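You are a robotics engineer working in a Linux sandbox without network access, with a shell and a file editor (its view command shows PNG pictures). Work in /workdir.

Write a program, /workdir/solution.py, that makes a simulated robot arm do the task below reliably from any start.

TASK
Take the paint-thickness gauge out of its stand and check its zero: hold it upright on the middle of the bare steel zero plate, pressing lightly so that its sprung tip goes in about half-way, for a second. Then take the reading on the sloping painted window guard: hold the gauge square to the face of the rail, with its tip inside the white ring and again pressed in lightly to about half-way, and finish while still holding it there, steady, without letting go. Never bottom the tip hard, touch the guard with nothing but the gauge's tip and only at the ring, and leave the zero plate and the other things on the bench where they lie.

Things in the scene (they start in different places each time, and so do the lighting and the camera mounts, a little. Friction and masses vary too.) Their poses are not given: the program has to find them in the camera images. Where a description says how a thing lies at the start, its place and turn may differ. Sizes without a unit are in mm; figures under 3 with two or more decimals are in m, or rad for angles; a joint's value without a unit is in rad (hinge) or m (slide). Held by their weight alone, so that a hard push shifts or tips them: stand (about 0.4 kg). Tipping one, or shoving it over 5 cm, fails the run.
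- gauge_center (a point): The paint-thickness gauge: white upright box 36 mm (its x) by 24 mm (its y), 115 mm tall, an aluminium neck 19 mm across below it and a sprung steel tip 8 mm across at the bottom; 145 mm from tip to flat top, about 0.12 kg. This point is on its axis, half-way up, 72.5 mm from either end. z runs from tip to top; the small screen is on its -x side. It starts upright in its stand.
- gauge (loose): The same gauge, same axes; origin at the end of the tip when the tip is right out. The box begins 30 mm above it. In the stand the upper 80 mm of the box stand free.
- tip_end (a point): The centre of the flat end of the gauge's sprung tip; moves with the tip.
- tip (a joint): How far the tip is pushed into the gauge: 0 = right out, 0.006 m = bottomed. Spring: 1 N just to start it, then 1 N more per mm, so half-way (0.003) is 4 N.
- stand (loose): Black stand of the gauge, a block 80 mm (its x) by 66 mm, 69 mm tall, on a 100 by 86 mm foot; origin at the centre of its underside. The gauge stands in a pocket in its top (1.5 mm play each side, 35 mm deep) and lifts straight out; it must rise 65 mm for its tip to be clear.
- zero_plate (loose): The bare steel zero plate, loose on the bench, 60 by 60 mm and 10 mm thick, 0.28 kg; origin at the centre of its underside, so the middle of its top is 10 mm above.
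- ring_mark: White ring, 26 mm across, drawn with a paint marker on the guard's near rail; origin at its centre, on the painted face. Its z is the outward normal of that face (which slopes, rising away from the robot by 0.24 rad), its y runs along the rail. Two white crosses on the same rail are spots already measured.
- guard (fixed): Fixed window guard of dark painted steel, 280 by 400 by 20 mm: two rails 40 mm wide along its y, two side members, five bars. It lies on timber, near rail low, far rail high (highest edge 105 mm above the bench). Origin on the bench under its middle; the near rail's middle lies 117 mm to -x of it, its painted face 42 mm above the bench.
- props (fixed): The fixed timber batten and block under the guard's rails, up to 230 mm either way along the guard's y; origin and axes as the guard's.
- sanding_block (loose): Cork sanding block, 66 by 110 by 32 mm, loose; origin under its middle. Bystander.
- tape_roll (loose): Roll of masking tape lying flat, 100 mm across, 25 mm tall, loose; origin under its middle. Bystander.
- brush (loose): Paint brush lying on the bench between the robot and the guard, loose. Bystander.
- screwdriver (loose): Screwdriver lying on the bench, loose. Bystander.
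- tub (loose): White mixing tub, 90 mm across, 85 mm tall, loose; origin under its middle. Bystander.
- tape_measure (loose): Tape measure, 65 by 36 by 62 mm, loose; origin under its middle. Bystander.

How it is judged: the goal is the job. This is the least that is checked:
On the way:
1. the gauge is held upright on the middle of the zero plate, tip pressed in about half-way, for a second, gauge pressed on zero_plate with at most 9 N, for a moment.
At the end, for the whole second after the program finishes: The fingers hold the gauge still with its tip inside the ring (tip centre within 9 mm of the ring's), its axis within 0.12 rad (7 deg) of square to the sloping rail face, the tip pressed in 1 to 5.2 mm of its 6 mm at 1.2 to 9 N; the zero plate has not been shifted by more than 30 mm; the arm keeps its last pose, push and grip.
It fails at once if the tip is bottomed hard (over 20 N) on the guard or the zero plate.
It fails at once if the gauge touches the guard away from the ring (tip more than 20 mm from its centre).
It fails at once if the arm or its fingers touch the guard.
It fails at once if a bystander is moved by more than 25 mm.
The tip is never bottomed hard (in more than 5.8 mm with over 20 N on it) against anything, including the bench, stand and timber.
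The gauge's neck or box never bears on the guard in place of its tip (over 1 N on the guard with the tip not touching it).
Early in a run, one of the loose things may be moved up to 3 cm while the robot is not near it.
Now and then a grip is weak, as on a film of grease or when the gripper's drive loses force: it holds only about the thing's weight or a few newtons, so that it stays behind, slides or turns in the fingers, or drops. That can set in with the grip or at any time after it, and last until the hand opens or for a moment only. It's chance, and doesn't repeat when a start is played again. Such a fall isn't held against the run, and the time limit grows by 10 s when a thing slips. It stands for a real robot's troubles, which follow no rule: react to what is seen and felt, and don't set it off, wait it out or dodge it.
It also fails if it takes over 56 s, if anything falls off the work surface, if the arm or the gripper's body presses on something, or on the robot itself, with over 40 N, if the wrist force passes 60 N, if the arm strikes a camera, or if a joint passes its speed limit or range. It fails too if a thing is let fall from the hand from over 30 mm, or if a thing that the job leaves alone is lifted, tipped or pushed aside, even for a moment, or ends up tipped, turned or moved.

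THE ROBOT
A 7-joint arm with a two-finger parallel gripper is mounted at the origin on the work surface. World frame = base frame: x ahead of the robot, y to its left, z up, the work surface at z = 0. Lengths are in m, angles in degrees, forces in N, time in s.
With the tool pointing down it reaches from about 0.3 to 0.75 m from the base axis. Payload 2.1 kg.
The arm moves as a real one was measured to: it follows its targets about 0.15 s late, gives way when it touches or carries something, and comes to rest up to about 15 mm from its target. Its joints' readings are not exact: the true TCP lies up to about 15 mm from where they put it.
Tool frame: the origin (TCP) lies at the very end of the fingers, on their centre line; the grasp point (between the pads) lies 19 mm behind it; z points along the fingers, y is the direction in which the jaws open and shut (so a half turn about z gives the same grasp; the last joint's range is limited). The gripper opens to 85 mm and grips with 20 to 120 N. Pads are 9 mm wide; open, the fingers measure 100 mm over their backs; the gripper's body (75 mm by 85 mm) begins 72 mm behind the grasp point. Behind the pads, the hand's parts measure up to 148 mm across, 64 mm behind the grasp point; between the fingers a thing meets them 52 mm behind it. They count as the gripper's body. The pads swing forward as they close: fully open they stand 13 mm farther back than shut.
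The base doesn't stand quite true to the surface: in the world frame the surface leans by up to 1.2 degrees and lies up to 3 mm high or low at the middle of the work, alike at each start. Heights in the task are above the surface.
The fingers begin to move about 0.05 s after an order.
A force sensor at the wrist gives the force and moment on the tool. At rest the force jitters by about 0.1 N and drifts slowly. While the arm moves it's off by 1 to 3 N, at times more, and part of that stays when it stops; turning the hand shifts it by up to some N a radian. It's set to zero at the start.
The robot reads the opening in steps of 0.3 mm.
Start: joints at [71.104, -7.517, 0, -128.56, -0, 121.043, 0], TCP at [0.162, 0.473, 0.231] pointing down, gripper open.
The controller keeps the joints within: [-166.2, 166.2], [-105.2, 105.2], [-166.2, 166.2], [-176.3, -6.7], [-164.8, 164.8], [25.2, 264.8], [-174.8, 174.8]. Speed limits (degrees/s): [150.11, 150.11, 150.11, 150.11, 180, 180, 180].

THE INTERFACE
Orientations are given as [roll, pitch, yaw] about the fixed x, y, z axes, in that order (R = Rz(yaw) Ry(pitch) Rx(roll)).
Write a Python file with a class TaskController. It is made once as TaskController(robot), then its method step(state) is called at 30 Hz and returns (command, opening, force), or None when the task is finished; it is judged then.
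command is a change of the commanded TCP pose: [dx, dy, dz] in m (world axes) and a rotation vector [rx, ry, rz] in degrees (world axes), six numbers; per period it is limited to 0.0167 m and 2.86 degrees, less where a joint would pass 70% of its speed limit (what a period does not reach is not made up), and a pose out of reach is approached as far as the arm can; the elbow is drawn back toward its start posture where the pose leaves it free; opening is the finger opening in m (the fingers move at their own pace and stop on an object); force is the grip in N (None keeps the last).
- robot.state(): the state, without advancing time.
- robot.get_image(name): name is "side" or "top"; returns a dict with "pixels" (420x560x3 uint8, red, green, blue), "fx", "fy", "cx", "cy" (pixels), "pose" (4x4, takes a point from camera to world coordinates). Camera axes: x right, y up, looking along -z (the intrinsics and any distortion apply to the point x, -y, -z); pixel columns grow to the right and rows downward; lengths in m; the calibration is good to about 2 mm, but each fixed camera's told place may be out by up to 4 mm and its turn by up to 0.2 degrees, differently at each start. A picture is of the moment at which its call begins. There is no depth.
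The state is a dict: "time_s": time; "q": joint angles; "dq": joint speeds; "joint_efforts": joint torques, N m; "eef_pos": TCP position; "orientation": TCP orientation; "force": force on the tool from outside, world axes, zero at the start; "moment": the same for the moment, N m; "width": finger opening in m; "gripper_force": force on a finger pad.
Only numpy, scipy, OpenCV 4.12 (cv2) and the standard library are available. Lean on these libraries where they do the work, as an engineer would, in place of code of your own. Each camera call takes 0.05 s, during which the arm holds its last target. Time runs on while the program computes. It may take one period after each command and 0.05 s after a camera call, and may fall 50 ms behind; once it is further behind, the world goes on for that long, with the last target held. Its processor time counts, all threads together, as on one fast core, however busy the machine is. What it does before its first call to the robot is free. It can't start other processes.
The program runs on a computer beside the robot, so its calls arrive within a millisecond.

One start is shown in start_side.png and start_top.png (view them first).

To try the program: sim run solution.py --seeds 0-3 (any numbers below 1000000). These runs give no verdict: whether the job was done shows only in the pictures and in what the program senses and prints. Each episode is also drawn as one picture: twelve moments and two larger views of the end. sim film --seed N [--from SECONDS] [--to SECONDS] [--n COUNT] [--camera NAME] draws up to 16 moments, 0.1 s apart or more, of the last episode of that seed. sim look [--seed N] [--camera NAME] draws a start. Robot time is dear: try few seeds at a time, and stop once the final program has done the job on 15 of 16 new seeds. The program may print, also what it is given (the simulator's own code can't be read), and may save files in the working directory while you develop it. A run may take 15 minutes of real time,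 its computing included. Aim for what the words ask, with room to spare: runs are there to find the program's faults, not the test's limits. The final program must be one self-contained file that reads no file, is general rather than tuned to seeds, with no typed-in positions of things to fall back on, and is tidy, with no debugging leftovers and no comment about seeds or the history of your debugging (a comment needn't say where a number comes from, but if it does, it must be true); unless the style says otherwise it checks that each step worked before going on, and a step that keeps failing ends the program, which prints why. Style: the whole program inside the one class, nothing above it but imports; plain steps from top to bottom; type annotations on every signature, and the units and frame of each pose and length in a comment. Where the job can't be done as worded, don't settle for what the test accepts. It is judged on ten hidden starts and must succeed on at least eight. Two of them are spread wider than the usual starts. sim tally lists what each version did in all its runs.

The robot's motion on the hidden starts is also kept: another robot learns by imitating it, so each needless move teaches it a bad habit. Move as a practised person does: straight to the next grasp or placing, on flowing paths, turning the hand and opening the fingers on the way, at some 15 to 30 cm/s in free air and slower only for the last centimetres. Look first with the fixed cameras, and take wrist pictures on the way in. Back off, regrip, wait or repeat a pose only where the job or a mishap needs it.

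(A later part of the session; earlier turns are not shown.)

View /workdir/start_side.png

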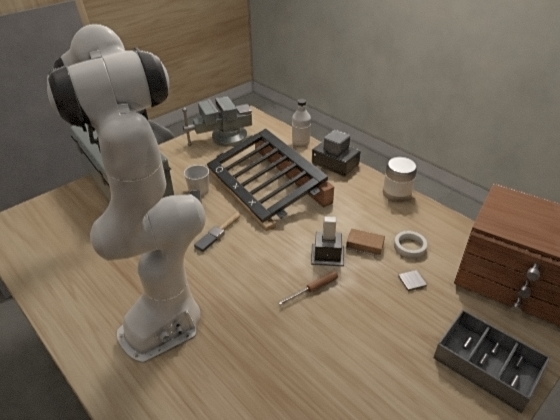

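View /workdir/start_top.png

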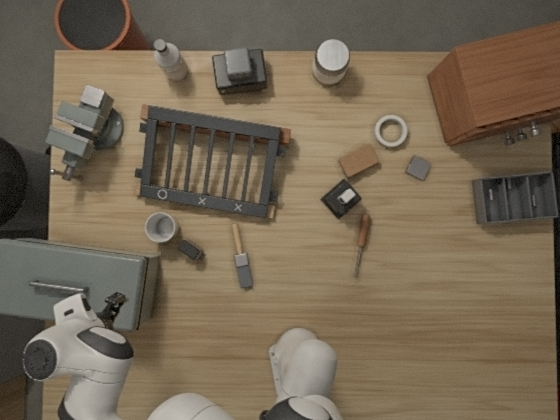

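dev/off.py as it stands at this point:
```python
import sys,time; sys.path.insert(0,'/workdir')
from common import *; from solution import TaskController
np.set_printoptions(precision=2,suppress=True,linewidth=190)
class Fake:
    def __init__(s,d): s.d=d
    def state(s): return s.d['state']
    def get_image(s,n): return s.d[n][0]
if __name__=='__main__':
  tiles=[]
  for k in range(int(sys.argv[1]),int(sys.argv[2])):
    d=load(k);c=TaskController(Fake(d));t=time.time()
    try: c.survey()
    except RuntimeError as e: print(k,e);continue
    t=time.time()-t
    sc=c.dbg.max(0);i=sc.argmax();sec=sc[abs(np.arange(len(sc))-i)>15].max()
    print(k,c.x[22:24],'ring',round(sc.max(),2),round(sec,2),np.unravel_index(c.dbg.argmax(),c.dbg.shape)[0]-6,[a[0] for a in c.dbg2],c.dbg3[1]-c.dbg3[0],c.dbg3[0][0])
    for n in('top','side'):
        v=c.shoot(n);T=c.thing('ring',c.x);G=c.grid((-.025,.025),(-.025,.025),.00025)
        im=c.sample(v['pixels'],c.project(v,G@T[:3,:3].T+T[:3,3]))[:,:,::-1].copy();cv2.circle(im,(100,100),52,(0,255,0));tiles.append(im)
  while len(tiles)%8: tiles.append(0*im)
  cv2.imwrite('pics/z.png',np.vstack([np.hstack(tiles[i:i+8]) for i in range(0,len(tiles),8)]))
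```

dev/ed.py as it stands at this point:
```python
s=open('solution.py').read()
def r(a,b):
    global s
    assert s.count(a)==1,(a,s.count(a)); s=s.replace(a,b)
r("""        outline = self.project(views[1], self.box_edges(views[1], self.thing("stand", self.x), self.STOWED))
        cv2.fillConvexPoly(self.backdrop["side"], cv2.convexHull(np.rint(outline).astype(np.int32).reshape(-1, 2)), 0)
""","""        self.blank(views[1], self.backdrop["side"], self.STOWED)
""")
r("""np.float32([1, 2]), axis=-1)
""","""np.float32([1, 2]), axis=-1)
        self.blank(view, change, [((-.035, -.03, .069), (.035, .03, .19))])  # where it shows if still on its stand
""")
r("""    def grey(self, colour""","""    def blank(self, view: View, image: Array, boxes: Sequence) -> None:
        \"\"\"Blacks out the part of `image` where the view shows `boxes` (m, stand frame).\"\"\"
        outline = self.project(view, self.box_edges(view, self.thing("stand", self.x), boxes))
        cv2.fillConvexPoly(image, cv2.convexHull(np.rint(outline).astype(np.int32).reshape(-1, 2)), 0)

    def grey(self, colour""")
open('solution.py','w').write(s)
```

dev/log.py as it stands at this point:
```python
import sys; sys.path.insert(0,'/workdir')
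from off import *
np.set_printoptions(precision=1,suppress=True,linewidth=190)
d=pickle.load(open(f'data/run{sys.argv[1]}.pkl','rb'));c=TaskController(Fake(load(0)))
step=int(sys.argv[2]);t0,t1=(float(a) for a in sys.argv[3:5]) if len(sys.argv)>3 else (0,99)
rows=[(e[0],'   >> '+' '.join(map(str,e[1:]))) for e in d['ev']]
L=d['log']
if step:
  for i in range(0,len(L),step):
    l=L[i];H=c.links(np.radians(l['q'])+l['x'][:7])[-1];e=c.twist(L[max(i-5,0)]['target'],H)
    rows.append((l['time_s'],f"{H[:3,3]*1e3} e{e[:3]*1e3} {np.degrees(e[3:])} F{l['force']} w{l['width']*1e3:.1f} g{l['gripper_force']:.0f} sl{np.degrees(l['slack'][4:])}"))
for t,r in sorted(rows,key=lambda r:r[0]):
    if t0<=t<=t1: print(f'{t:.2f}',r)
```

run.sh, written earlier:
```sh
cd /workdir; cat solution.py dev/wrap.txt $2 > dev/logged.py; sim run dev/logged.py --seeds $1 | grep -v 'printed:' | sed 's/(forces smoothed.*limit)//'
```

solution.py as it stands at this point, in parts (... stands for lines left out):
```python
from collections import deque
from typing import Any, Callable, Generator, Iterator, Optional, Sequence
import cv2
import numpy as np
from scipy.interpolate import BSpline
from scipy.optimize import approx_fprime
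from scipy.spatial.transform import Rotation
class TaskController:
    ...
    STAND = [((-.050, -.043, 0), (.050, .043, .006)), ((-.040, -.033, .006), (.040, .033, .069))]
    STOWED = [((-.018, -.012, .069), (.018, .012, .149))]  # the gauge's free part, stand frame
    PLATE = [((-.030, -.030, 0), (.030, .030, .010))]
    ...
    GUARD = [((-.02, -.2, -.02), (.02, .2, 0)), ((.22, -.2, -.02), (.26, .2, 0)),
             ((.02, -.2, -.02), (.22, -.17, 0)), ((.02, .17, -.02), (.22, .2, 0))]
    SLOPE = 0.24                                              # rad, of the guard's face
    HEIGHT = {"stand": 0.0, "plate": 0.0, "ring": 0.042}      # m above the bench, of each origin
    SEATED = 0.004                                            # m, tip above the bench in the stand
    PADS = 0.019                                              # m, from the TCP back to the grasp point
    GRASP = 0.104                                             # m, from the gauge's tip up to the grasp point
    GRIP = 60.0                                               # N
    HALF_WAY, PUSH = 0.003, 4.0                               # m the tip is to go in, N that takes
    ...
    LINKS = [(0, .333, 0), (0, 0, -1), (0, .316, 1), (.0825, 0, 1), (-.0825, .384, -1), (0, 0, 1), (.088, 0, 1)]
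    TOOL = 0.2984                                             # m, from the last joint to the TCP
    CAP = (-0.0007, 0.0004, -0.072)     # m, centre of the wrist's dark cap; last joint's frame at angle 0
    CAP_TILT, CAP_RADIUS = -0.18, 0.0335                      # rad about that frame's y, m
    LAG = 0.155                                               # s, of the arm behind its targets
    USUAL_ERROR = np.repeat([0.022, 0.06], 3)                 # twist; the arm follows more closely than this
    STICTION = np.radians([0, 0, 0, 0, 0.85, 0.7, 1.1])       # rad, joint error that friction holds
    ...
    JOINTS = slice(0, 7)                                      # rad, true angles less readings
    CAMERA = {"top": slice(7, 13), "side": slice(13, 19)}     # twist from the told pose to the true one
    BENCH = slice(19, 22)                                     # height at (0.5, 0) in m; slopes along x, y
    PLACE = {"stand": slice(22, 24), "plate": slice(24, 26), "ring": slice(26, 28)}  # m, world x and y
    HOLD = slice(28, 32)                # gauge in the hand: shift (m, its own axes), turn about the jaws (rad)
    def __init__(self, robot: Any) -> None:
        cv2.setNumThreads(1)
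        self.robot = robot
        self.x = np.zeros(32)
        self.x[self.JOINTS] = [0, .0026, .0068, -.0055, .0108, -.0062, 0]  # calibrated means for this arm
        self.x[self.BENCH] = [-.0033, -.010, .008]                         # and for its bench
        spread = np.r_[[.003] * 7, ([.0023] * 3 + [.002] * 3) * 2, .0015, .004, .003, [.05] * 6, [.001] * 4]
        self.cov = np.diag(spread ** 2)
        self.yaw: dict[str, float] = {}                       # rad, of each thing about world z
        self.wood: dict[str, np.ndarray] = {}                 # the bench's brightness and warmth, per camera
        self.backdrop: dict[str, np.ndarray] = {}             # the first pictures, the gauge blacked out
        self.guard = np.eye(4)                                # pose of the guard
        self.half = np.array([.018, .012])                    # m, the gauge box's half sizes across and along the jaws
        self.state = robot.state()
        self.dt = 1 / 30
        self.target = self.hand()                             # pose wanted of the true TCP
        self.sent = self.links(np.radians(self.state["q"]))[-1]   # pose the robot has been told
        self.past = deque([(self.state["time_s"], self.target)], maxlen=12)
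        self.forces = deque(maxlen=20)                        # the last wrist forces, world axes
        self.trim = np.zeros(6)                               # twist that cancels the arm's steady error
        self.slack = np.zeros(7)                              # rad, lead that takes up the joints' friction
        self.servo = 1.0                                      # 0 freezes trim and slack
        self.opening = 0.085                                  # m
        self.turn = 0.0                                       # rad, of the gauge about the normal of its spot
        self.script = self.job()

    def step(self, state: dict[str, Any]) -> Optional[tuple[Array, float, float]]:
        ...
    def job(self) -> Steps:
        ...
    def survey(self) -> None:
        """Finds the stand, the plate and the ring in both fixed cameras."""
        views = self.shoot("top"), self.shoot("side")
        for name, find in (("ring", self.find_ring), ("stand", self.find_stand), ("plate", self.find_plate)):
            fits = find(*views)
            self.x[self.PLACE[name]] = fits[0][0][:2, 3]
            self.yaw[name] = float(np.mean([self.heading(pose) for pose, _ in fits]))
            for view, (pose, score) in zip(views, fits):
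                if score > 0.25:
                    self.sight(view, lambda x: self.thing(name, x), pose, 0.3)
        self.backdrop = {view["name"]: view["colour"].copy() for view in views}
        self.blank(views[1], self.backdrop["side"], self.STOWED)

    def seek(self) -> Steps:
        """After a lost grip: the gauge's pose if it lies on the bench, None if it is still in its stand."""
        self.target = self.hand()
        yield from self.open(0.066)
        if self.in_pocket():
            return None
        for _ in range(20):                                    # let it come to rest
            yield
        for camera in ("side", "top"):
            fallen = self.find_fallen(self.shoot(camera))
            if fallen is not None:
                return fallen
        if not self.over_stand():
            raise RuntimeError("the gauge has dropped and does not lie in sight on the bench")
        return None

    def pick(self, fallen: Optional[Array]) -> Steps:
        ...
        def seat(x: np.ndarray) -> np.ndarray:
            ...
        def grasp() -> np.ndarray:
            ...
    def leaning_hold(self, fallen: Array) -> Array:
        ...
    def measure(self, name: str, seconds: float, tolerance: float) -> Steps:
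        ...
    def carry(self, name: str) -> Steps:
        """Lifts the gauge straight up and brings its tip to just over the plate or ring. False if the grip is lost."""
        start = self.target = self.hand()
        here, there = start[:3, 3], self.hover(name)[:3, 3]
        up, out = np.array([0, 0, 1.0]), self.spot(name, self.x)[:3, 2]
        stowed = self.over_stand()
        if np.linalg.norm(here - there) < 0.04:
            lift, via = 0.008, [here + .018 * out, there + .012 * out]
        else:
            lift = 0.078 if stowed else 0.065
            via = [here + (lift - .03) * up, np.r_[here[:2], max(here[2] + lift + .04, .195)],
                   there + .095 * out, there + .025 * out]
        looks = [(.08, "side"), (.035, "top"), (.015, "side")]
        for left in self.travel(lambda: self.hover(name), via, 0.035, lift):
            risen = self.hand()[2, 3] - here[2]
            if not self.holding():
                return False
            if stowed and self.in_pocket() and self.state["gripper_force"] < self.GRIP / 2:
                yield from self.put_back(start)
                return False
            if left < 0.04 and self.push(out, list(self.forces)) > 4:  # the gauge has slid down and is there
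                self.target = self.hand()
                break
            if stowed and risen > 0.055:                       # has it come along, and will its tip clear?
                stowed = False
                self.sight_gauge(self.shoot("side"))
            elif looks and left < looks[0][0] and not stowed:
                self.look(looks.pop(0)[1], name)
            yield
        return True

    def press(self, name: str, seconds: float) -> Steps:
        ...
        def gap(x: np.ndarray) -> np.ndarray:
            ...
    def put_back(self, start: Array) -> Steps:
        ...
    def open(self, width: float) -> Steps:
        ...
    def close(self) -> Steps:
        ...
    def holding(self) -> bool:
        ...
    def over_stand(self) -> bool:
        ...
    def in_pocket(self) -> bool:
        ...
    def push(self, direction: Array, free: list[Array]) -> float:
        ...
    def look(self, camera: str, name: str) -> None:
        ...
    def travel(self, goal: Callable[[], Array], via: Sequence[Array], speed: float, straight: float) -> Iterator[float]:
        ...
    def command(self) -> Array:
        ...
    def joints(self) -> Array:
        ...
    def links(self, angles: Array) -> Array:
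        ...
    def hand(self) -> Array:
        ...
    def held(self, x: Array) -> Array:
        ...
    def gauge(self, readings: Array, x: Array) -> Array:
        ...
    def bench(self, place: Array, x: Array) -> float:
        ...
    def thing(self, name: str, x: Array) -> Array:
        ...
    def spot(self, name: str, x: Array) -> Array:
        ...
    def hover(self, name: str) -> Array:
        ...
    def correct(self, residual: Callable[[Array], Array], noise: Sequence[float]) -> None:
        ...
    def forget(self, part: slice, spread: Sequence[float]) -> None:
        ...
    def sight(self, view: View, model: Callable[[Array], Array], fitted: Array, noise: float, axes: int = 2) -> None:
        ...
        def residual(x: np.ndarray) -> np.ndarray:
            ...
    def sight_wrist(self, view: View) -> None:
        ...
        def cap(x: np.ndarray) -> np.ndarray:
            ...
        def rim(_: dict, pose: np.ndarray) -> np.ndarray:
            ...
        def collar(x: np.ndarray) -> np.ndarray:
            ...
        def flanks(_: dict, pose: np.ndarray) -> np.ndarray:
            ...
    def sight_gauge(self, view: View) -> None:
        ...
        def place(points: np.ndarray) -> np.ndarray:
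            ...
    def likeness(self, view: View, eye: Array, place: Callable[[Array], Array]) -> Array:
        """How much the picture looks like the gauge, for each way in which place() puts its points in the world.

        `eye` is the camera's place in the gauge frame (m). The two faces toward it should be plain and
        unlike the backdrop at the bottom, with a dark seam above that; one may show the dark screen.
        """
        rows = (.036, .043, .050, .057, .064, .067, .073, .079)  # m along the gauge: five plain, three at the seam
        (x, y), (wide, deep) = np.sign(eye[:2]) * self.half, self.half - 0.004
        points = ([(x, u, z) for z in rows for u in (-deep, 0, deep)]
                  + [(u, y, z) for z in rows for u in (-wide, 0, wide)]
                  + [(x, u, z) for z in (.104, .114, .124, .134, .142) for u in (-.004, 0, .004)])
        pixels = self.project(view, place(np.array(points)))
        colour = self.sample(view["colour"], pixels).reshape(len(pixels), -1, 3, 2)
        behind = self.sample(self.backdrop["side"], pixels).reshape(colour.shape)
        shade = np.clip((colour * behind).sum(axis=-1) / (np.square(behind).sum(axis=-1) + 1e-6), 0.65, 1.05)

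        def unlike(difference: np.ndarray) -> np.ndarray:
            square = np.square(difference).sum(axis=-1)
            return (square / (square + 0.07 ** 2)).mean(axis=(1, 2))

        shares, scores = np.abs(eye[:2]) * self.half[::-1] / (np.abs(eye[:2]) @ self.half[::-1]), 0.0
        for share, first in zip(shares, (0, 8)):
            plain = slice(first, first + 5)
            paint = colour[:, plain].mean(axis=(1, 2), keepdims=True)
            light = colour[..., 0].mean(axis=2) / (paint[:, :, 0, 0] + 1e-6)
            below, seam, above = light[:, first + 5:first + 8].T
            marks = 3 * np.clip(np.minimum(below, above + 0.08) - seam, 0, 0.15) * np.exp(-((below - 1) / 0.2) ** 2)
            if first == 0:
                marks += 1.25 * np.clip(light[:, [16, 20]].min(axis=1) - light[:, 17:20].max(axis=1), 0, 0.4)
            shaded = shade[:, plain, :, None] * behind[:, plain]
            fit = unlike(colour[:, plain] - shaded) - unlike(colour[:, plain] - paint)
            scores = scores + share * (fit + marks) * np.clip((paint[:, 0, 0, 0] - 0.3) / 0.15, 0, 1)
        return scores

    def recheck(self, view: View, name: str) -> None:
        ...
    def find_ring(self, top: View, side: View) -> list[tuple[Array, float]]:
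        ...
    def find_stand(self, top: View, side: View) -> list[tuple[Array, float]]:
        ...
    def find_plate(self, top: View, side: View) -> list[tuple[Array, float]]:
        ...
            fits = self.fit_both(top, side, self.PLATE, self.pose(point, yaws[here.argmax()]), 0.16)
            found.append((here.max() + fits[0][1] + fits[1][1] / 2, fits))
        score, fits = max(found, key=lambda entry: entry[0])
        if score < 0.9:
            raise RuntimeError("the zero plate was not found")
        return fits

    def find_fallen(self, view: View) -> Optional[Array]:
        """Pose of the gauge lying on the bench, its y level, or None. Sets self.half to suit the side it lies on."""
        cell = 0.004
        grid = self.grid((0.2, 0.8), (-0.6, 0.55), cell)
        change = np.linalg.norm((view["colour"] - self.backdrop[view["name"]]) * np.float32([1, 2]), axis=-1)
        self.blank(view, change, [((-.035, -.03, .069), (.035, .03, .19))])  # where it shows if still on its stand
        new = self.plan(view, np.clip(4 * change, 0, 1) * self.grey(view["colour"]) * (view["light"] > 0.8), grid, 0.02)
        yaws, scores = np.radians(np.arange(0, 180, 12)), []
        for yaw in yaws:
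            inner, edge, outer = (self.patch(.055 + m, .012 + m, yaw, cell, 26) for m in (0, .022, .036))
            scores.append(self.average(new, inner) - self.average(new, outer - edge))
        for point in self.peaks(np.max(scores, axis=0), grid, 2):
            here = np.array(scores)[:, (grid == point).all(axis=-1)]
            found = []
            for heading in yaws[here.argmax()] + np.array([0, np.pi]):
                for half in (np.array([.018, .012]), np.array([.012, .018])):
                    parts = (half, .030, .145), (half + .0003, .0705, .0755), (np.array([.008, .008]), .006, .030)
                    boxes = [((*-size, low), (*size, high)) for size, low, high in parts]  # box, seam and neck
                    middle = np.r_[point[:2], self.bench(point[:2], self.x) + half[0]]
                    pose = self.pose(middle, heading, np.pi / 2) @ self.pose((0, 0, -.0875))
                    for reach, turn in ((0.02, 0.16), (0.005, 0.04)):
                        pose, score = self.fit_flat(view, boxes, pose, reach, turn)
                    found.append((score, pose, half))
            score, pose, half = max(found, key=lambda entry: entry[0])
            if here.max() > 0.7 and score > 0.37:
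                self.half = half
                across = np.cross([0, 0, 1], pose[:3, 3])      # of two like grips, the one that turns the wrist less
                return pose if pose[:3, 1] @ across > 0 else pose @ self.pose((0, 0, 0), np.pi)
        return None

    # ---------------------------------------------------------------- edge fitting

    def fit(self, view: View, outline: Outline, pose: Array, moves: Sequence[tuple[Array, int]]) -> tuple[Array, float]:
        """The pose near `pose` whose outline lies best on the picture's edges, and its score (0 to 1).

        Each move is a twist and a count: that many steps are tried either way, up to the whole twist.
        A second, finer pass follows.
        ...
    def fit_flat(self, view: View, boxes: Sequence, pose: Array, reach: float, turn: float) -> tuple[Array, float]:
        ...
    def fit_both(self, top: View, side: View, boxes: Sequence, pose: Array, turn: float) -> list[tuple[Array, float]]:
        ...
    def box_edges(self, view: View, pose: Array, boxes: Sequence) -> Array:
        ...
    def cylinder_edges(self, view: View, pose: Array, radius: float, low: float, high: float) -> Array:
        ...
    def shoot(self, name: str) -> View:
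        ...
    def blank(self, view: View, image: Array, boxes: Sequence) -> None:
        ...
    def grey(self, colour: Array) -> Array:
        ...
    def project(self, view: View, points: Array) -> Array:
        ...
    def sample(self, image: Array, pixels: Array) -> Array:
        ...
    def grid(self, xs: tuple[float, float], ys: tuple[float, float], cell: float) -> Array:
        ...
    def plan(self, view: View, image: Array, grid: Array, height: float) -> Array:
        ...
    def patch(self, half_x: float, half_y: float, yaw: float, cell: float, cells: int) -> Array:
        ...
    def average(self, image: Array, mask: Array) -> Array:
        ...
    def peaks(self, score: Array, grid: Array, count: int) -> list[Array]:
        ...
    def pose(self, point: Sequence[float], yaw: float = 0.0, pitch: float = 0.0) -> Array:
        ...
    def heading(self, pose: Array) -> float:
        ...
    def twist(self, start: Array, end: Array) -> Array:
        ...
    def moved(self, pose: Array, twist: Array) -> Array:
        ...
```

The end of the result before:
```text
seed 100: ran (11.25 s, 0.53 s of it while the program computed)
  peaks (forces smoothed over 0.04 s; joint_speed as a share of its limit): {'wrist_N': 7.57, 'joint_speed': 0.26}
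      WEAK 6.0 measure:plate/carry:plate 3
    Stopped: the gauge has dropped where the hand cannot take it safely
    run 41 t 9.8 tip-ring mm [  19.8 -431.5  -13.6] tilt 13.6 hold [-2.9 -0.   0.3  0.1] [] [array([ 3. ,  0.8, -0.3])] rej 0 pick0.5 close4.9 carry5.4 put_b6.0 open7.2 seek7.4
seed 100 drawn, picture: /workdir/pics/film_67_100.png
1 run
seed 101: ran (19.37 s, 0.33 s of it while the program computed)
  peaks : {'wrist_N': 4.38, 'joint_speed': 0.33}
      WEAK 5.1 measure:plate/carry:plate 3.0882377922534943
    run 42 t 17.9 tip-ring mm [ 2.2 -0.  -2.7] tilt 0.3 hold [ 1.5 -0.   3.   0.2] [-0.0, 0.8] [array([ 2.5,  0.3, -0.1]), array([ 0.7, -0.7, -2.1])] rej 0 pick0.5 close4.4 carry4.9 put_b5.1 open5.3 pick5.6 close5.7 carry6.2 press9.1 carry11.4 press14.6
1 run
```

```bash
cd /workdir && cat > dev/fal2.py <<'EOF'
from off import *
T=[]
for k in map(int,sys.argv[1:]):
    d=pickle.load(open(f'data/run{k}.pkl','rb'));V=d['views']
    raw=lambda v:{a:v['told' if a=='pose' else a] for a in ('pixels','fx','fy','cx','cy','pose')}
    f=Fake(dict(state=V[0]['state'],top=[raw(V[0])],side=[raw(V[1])]));c=TaskController(f);c.survey()
    for w in V:
        if w['phase']!='seek': continue
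        f.d[w['name']]=[raw(w)];c.x=w['x'];v=c.shoot(w['name']);p=c.find_fallen(v)
        print(k,w['name'],None if p is None else (p@[0,0,.0875,1])[:3])
        im=w['pixels'][:,:,::-1].copy()
        if p is not None:
            a,b=c.project(v,np.array([p[:3,3],(p@[0,0,.145,1])[:3]])).astype(int);cv2.line(im,tuple(map(int,a)),tuple(map(int,b)),(0,0,255))
        T.append(im)
while len(T)%3:T.append(0*im)
cv2.imwrite('pics/z.png',np.vstack([np.hstack(T[i:i+3]) for i in range(0,len(T),3)]))
EOF
python3 dev/fal2.py 41 40 28 29 30 31 32 34 35
```

View /workdir/pics/z.png

```text
41 side None
41 top [ 0.38 -0.28  0.01]
40 side None
28 side [0.4  0.02 0.02]
29 side [ 0.35 -0.21  0.01]
30 side [ 0.5  -0.06  0.01]
31 side [ 0.38 -0.51  0.01]
32 side None
32 top [ 0.38 -0.24  0.01]
34 side [ 0.47 -0.19  0.01]
35 side [ 0.4  -0.    0.01]
```

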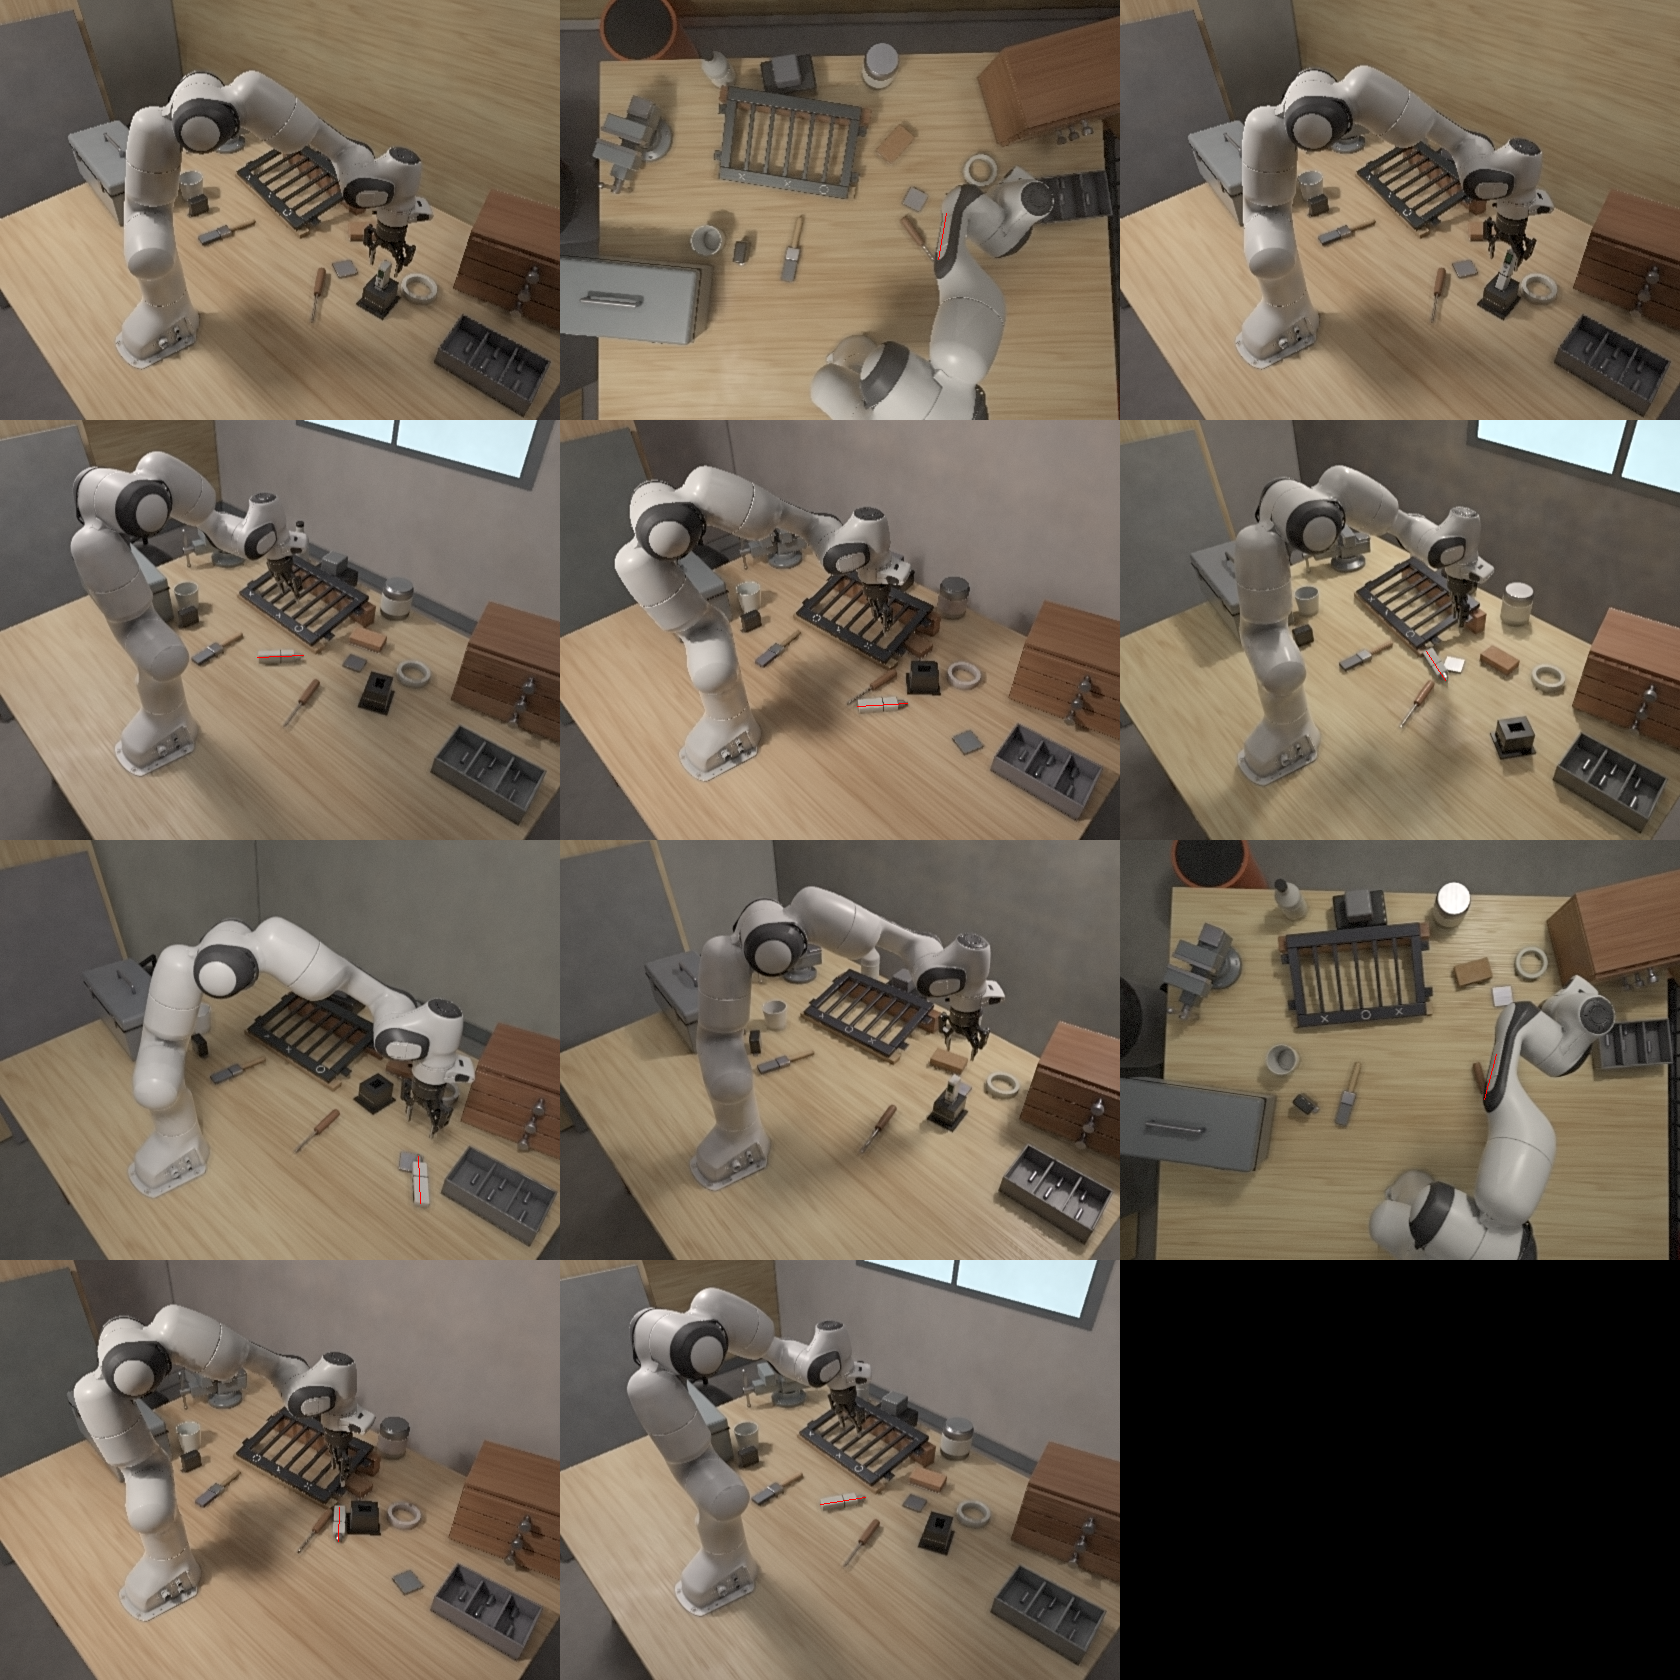

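```bash
cd /workdir && cat > dev/ed.py <<'EOF'
s=open('solution.py').read()
def r(a,b):
    global s
    assert s.count(a)==1,(a,s.count(a)); s=s.replace(a,b)
r("""        for camera in ("side", "top"):
            fallen = self.find_fallen(self.shoot(camera))
            if fallen is not None:
                return fallen
        if not self.over_stand():
            raise RuntimeError("the gauge has dropped and does not lie in sight on the bench")
        return None
""","""        fallen = self.find_fallen(self.shoot("side"))
        if fallen is None and not self.over_stand():
            raise RuntimeError("the gauge has dropped and does not lie in sight on the bench")
        return fallen
""")
r("""        self.backdrop: dict[str, np.ndarray] = {}             # the first pictures, the gauge blacked out
""","""        self.backdrop = np.zeros(0)                           # the first side picture, the gauge blacked out
""")
r("""        self.backdrop = {view["name"]: view["colour"].copy() for view in views}
        self.blank(views[1], self.backdrop["side"], self.STOWED)
""","""        self.backdrop = views[1]["colour"].copy()
        self.blank(views[1], self.backdrop, self.STOWED)
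""")
r("""self.sample(self.backdrop["side"], pixels)""","self.sample(self.backdrop, pixels)")
r("""self.backdrop[view["name"]]""","self.backdrop")
i=s.index("    def find_fallen");j=s.index("    # ---------------------------------------------------------------- edge fitting")
s=s[:i]+s[i:j].replace("view","side")+s[j:]
open('solution.py','w').write(s)
EOF
python3 dev/ed.py; sed -n '/def find_fallen/,/edge fitting/p' solution.py
cat solution.py | sed 's/if stowed and self.in_pocket() and/if stowed and risen < 0.036 and/' > dev/logged.py; cat dev/wrap.txt dev/inj.txt >> dev/logged.py;  echo "('carry:plate',0.66,0,.027,40,3)" > dev/inj.cfg; sim run dev/logged.py --seeds 100-100 | grep -v 'printed:'
echo "('carry:plate',0.45,14,.027,14,59)" > dev/inj.cfg; bash dev/run.sh 101-101 dev/inj.txt | grep -v drawn
```

```text
    def find_fallen(self, side: View) -> Optional[Array]:
        """Pose of the gauge lying on the bench, its y level, or None. Sets self.half to suit the side it lies on."""
        cell = 0.004
        grid = self.grid((0.2, 0.8), (-0.6, 0.55), cell)
        change = np.linalg.norm((side["colour"] - self.backdrop) * np.float32([1, 2]), axis=-1)
        self.blank(side, change, [((-.035, -.03, .069), (.035, .03, .19))])  # where it shows if still on its stand
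        new = self.plan(side, np.clip(4 * change, 0, 1) * self.grey(side["colour"]) * (side["light"] > 0.8), grid, 0.02)
        yaws, scores = np.radians(np.arange(0, 180, 12)), []
        for yaw in yaws:
            inner, edge, outer = (self.patch(.055 + m, .012 + m, yaw, cell, 26) for m in (0, .022, .036))
            scores.append(self.average(new, inner) - self.average(new, outer - edge))
        for point in self.peaks(np.max(scores, axis=0), grid, 2):
            here = np.array(scores)[:, (grid == point).all(axis=-1)]
            found = []
            for heading in yaws[here.argmax()] + np.array([0, np.pi]):
                for half in (np.array([.018, .012]), np.array([.012, .018])):
                    parts = (half, .030, .145), (half + .0003, .0705, .0755), (np.array([.008, .008]), .006, .030)
                    boxes = [((*-size, low), (*size, high)) for size, low, high in parts]  # box, seam and neck
                    middle = np.r_[point[:2], self.bench(point[:2], self.x) + half[0]]
                    pose = self.pose(middle, heading, np.pi / 2) @ self.pose((0, 0, -.0875))
                    for reach, turn in ((0.02, 0.16), (0.005, 0.04)):
                        pose, score = self.fit_flat(side, boxes, pose, reach, turn)
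                    found.append((score, pose, half))
            score, pose, half = max(found, key=lambda entry: entry[0])
            if here.max() > 0.7 and score > 0.37:
                self.half = half
                across = np.cross([0, 0, 1], pose[:3, 3])      # of two like grips, the one that turns the wrist less
                return pose if pose[:3, 1] @ across > 0 else pose @ self.pose((0, 0, 0), np.pi)
        return None

    # ---------------------------------------------------------------- edge fitting
seed 100: ran (25.44 s, 0.53 s of it while the program computed)
  peaks (forces smoothed over 0.04 s; joint_speed as a share of its limit): {'wrist_N': 5.18, 'joint_speed': 0.36}
      WEAK 6.1 measure:plate/carry:plate 3
      SLIP SEEN 11.5 [-0.5  0.   8.8  3.3] 0.52
    Stopped: the fingers keep losing the gauge
    run 43 t 24.0 tip-ring mm [  30.3 -307.8  -33.3] tilt 97.5 hold [  4.6   0.    0.  959.9] [-20.1] [array([ 3. ,  0.9, -0.3]), array([ 0.3, -1.7,  0. ]), array([ 0.4, -0.6,  0.3])] rej 0 pick0.5 close4.9 carry5.4 put_b6.1 open6.8 seek7.0 pick7.7 close8.6 carry9.1 open9.1 pick9.4 close10.2 carry10.6 press13.2 open16.8 close16.9 open18.1 seek18.5 pick19.2 close22.1
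seed 100 drawn, picture: /workdir/pics/film_69_100.png
1 run
seed 101: ran (22.3 s, 0.45 s of it while the program computed)
  peaks : {'wrist_N': 7.39, 'joint_speed': 0.32}
      SLIP SEEN 5.7 [  0.    0.  -16.3  -0.1] 0.57
      WEAK 5.9 measure:plate/carry:plate 0.0
    run 44 t 20.9 tip-ring mm [ 2.   0.2 -2.7] tilt 0.2 hold [  1.   -0.  -27.8   0.3] [0.3, 1.0] [array([ 2.5,  0.3, -0.2]), array([ 0.8, -0.4,  0.7])] rej 0 pick0.5 close4.5 carry4.9 open6.1 seek6.4 pick7.1 close8.6 carry9.1 press12.0 carry14.2 press17.4
1 run
```

```bash
cd /workdir && python3 dev/log.py 43 6 8.4 18.3 | cut -c1-150; python3 - <<'EOF'
import pickle,cv2,numpy as np
d=pickle.load(open(f'data/run43.pkl','rb'))
V=[v for v in d['views'] if v['t']>6 and v['name']=='side'][:8]
T=[]
for v in V:
    a=cv2.resize(v['pixels'][190:330,300:420,::-1],None,fx=3.2,fy=3.2,interpolation=cv2.INTER_CUBIC);cv2.putText(a,'%.1f'%v['t'],(3,15),0,.6,(0,255,255));T.append(a)
while len(T)%4:T.append(0*a)
cv2.imwrite('pics/z.png',np.vstack([np.hstack(T[i:i+4]) for i in range(0,len(T),4)]))
EOF
```

View /workdir/pics/z.png

```text
8.45 [ 458.8 -346.   115.4] e[-0.4 -0.9 -0.2] [-0.4  0.5 -0.2] F[ 0.2 -0.2 -0.6] w60.0 g0 sl[ 0.8  0.7 -1. ]
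8.58    >> PHASE pick/close
8.65 [ 459.8 -346.7  110.8] e[ 0.6 -1.4 -0.2] [-0.4  0.3 -0.2] F[-0.4  0.5 -0.3] w58.7 g0 sl[ 0.8  0.7 -1.1]
8.85 [ 459.8 -346.9  110.5] e[ 0.6 -1.7  0.4] [-0.3  0.2 -0.2] F[-0.4  0.1 -0.2] w38.8 g0 sl[ 0.8  0.7 -1.1]
9.05    >> correct True [ 0.3 -1.7  0. ]
9.05    >> PHASE measure:plate/carry:plate
9.05 [ 459.7 -346.5  110.1] e[ 0.6 -1.3 -0. ] [-0.2  0.1 -0.1] F[-1.1  0.5  2. ] w19.2 g33 sl[-0.8 -0.5  0.9]
9.08    >> PHASE seek/open
9.25 [ 458.5 -346.3  109.1] e[-1.2  0.2 -0.9] [ 0.1  0.1 -0. ] F[-0.4  0.4  0.2] w25.7 g0 sl[-0.5  0.4  0.5]
9.45    >> fit side sight_wrist.rim 0.6 [ 1.2 -1.3] 0.0
9.45    >> fit side sight_wrist.flanks 0.62 [2.5 0. ] 0.0
9.45    >> fit side fit_flat.<lambda> 0.42 [ 2.6 -0.1] 1.3
9.45    >> fit side fit_flat.<lambda> 0.41 [ 1.7 -0.1] 0.9
9.45    >> PHASE pick
9.45 [ 458.7 -346.7  109.1] e[-1.  -0.1 -1. ] [ 0.1  0.  -0.1] F[-0.4  0.2  0.6] w55.9 g0 sl[-0.3  0.7  0.6]
9.70 [ 459.8 -345.2  107.3] e[-0.1  0.2  4.8] [ 0.  -0.1 -0. ] F[ 0.3 -0.5  1.1] w60.0 g0 sl[ 0.8  0.7 -1.1]
9.90 [ 459.4 -343.1   94.7] e[-0.5  2.   2.1] [ 0.  -0.   0.1] F[-1.1  0.5 -0.1] w60.0 g0 sl[ 0.8  0.7 -1.1]
10.10 [ 459.7 -344.6   85.7] e[-0.3  0.5 -0.8] [-0. -0. -0.] F[-0.8  0.2 -0.3] w60.0 g0 sl[ 0.8  0.7 -1.1]
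10.17    >> PHASE pick/close
10.30 [ 460.1 -345.1   83.5] e[ 0.1 -0.   0.2] [-0.  -0.1 -0. ] F[-0.5  0.3 -0.5] w52.1 g0 sl[ 0.8  0.6 -1.1]
10.50 [ 460.3 -345.3   83.6] e[ 0.3 -0.3  0.3] [-0.  -0.2 -0.1] F[-0.5  0.   0. ] w32.2 g0 sl[ 0.8  0.5 -1.1]
10.63    >> correct True [ 0.4 -0.6  0.3]
10.63    >> PHASE measure:plate/carry:plate
10.70 [ 460.3 -345.5   83.6] e[ 0.4 -0.5  0.3] [ 0.  -0.3 -0.1] F[-1.2 -0.5  2.2] w21.3 g59 sl[ 0.6 -0.7 -1. ]
10.90 [ 460.4 -345.6   83.7] e[ 0.1 -0.1 -5.3] [ 0. -0. -0.] F[-1.8  0.6  1. ] w21.3 g59 sl[-0.2 -0.7 -0.3]
11.10 [ 462.5 -346.9   89.9] e[  2.2  -1.3 -12.3] [-0.1 -0.2  0.1] F[-0.6  0.7 -1.1] w21.3 g59 sl[-0.8 -0.7  0.7]
11.30 [ 464.9 -348.2  114.1] e[  4.6  -2.6 -10.9] [-0.3 -0.4  0.3] F[-1.   1.6 -2. ] w21.3 g59 sl[-0.8 -0.7  1.1]
11.47    >> gauge [-1.   0.   8.8  3.3] 0.52
11.55 [ 465.1 -347.1  161.4] e[ 4.9 -1.5  1.2] [-0.2 -0.5  0.2] F[ 0.1  1.3 -0.6] w21.3 g59 sl[0.8 0.7 1.1]
11.75 [ 472.6 -328.9  188.3] e[  5.6 -14.4  -2.2] [-0.3  0.3 -0.2] F[ 0.8 -1.1  1.2] w21.3 g59 sl[0.8 0.7 1.1]
11.95 [ 481.9 -273.3  188.2] e[ 6.5 -2.3 -1.9] [0.5 1.2 0.1] F[0.5 1.8 0.4] w21.3 g59 sl[0.6 0.7 1.1]
12.15    >> fit side sight_wrist.rim 0.61 [ 2.8 -1.4] 0.0
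12.15    >> fit side sight_wrist.flanks 0.58 [ 0.8 -0. ] 0.0
12.15    >> fit side fit_flat.<lambda> 0.49 [-0.5  0.3] 0.4
12.15    >> fit side fit_flat.<lambda> 0.5 [-0.4  0.3] 0.6
12.15    >> gauge [-1.   0.   9.1  3.2] 0.22
12.15 [ 486.7 -230.9  179.2] e[ 3.4 -2.1 -3.8] [ 0.6  1.4 -0. ] F[-0.7  0.3  1.3] w21.3 g59 sl[0.5 0.7 1.1]
12.40 [ 488.4 -197.9  156.5] e[-0.2  0.4  5.7] [ 0.4  1.  -0.1] F[0.  0.4 0.5] w21.3 g59 sl[-0.4  0.7  0.9]
12.43    >> fit top sight_wrist.rim 0.6 [0.5 1.1] 0.0
12.65 [ 484.2 -196.1  121.5] e[-4.2  2.3 -2.8] [ 0.4  0.7 -0.3] F[-0.2  1.5 -1. ] w21.3 g59 sl[-0.8  0.7  0.6]
12.68    >> fit side sight_wrist.rim 0.59 [0.1 0.3] 0.0
12.68    >> fit side sight_wrist.flanks 0.46 [-1.5  0. ] 0.0
12.68    >> fit side fit_flat.<lambda> 0.49 [-0.4  0.3] 0.4
12.68    >> fit side fit_flat.<lambda> 0.49 [-0.4  0.3] 0.6
12.68    >> gauge [-0.9  0.   9.1  3.2] 0.04
12.90 [ 487.4 -197.6  103.4] e[-0.5  1.3 -1.5] [ 0.3  0.3 -0.3] F[-1.1 -0.2 -1.8] w21.3 g59 sl[-0.8  0.7  0.6]
13.10 [ 488.3 -199.    96.1] e[ 0.5 -0.1  1.2] [ 0.1  0.  -0.4] F[-0.3 -0.6 -0.7] w21.3 g59 sl[-0.8  0.7  0.6]
13.23    >> PHASE measure:plate/press:plate
13.30 [ 488.3 -199.5   91.7] e[ 0.5 -0.5  1.1] [ 0.  -0.1 -0.3] F[-0.6  0.3 -1.2] w21.3 g59 sl[-0.8  0.7  0.5]
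13.50 [ 488.2 -199.1   89.2] e[ 0.4 -0.2  1.3] [-0.  -0.1 -0.3] F[-0.3  0.4 -0.8] w21.3 g59 sl[-0.8  0.7  0.5]
13.70 [ 487.8 -198.8   85.7] e[0.  0.1 1.1] [-0.  -0.  -0.1] F[-0.3  0.1 -0.6] w21.3 g59 sl[-0.8  0.7  0.4]
13.90 [ 487.7 -199.    81.9] e[-0.1 -0.1  0.5] [-0. -0.  0.] F[-0.5  0.3 -1.3] w21.3 g59 sl[-0.8  0.7  0.5]
14.10 [ 487.8 -199.1   78.6] e[ 0.  -0.1  0.3] [-0.  0.  0.] F[-0.   0.2 -1. ] w21.3 g59 sl[-0.8  0.7  0.5]
14.30 [ 487.8 -199.1   75.4] e[ 0.1 -0.2  0.4] [-0.  0.  0.] F[-0.9 -0.2 -1. ] w21.3 g59 sl[-0.8  0.7  0.6]
14.50 [ 487.7 -199.1   72.3] e[-0.  -0.2  0.4] [-0.1  0.   0. ] F[-0.7 -0.4 -0.8] w21.3 g59 sl[-0.8  0.7  0.6]
14.70 [ 487.7 -199.1   69.1] e[-0.1 -0.2  0.4] [-0.1  0.   0. ] F[-0.5  0.6 -0.8] w21.3 g59 sl[-0.8  0.7  0.6]
14.90 [ 487.7 -199.1   65.8] e[-0.1 -0.2  0.4] [-0.1  0.   0. ] F[-0.5  0.5 -0.8] w21.3 g59 sl[-0.8  0.7  0.6]
15.10 [ 487.7 -199.2   62.6] e[-0.1 -0.2  0.4] [-0.1  0.   0. ] F[-0.6  0.2 -1.4] w21.3 g59 sl[-0.8  0.7  0.6]
15.30 [ 487.9 -199.3   60. ] e[ 0.1 -0.4  0.9] [-0.1  0.   0.1] F[-0.8  0.3  0.7] w21.3 g59 sl[-0.8  0.7  0.5]
15.50 [ 488.1 -199.5   59. ] e[ 0.3 -0.6  3.1] [-0.1 -0.1  0.1] F[-0.5  0.4  2. ] w21.3 g59 sl[-0.8  0.7  0.5]
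15.70 [ 488.2 -199.7   57.8] e[ 0.4 -0.8  4.1] [-0.2 -0.1  0.1] F[-1.2  0.3  3.4] w21.3 g59 sl[-0.8  0.7  0.5]
15.90 [ 488.4 -199.8   57.9] e[ 0.7 -0.8  2.5] [-0.2 -0.1  0.1] F[-0.9  0.3  3.5] w21.3 g59 sl[-0.8  0.7  0.5]
16.10 [ 488.5 -199.8   57.9] e[ 0.7 -0.8  1.9] [-0.2 -0.1  0.1] F[-0.9  0.3  3.3] w21.3 g59 sl[-0.8  0.7  0.5]
16.30 [ 488.5 -199.8   57.9] e[ 0.7 -0.8  1.5] [-0.2 -0.1  0.1] F[-1.1  0.6  3.5] w21.3 g59 sl[-0.8  0.7  0.5]
16.50 [ 488.5 -199.8   57.9] e[ 0.7 -0.8  1.2] [-0.3 -0.1  0.2] F[-0.8  0.5  3.4] w21.3 g59 sl[-0.8  0.7  0.5]
16.70 [ 488.5 -199.8   57.9] e[ 0.8 -0.9  0.9] [-0.3 -0.1  0.2] F[-0.6  0.6  3.2] w21.3 g59 sl[-0.8  0.7  0.5]
16.77    >> correct True [-20.1]
16.77    >> PHASE measure:plate/open
16.90    >> PHASE measure:plate/close
16.90 [ 488.6 -199.8   57.9] e[ 0.9 -0.9  0.6] [-0.3 -0.1  0.2] F[-0.2  0.1  0.2] w32.2 g0 sl[-0.7  0.6  0.5]
17.10 [ 488.5 -200.1   57.9] e[ 0.7 -1.1  0.6] [-0.3 -0.1  0.1] F[ 0.  -0.1  1. ] w31.6 g0 sl[-0.5  0.5  0.4]
17.30 [ 488.1 -200.    57.6] e[ 0.3 -1.   0.2] [-0.3 -0.1  0.1] F[-0.1  0.3  0.1] w11.3 g0 sl[-0.3  0.4  0.3]
17.50 [ 487.6 -199.7   57.2] e[-0.2 -0.8 -0.1] [-0.3 -0.   0.1] F[-0.1  0.1 -0.1] w0.0 g0 sl[-0.1  0.3  0.3]
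17.70 [ 487.5 -199.5   57. ] e[-0.3 -0.6 -0.4] [-0.2 -0.   0.1] F[-0.3 -0.   0.5] w0.0 g0 sl[0.  0.1 0.2]
17.90 [ 487.6 -199.2   56.8] e[-0.2 -0.3 -0.5] [-0.1 -0.1 -0.1] F[-0.4  0.1  0.2] w0.0 g0 sl[0.1 0.  0.1]
18.10    >> PHASE seek/open
18.10 [ 487.6 -199.    56.8] e[-0.2 -0.1 -0.5] [ 0.  -0.1 -0.1] F[-0.3  0.3  0.3] w0.0 g0 sl[0.6 0.7 0.2]
18.30 [ 487.8 -198.6   56.8] e[0.2 0.4 0. ] [ 0.2 -0.1 -0.3] F[-0.4 -0.2  0.3] w20.9 g0 sl[0.5 0.6 0.2]
```

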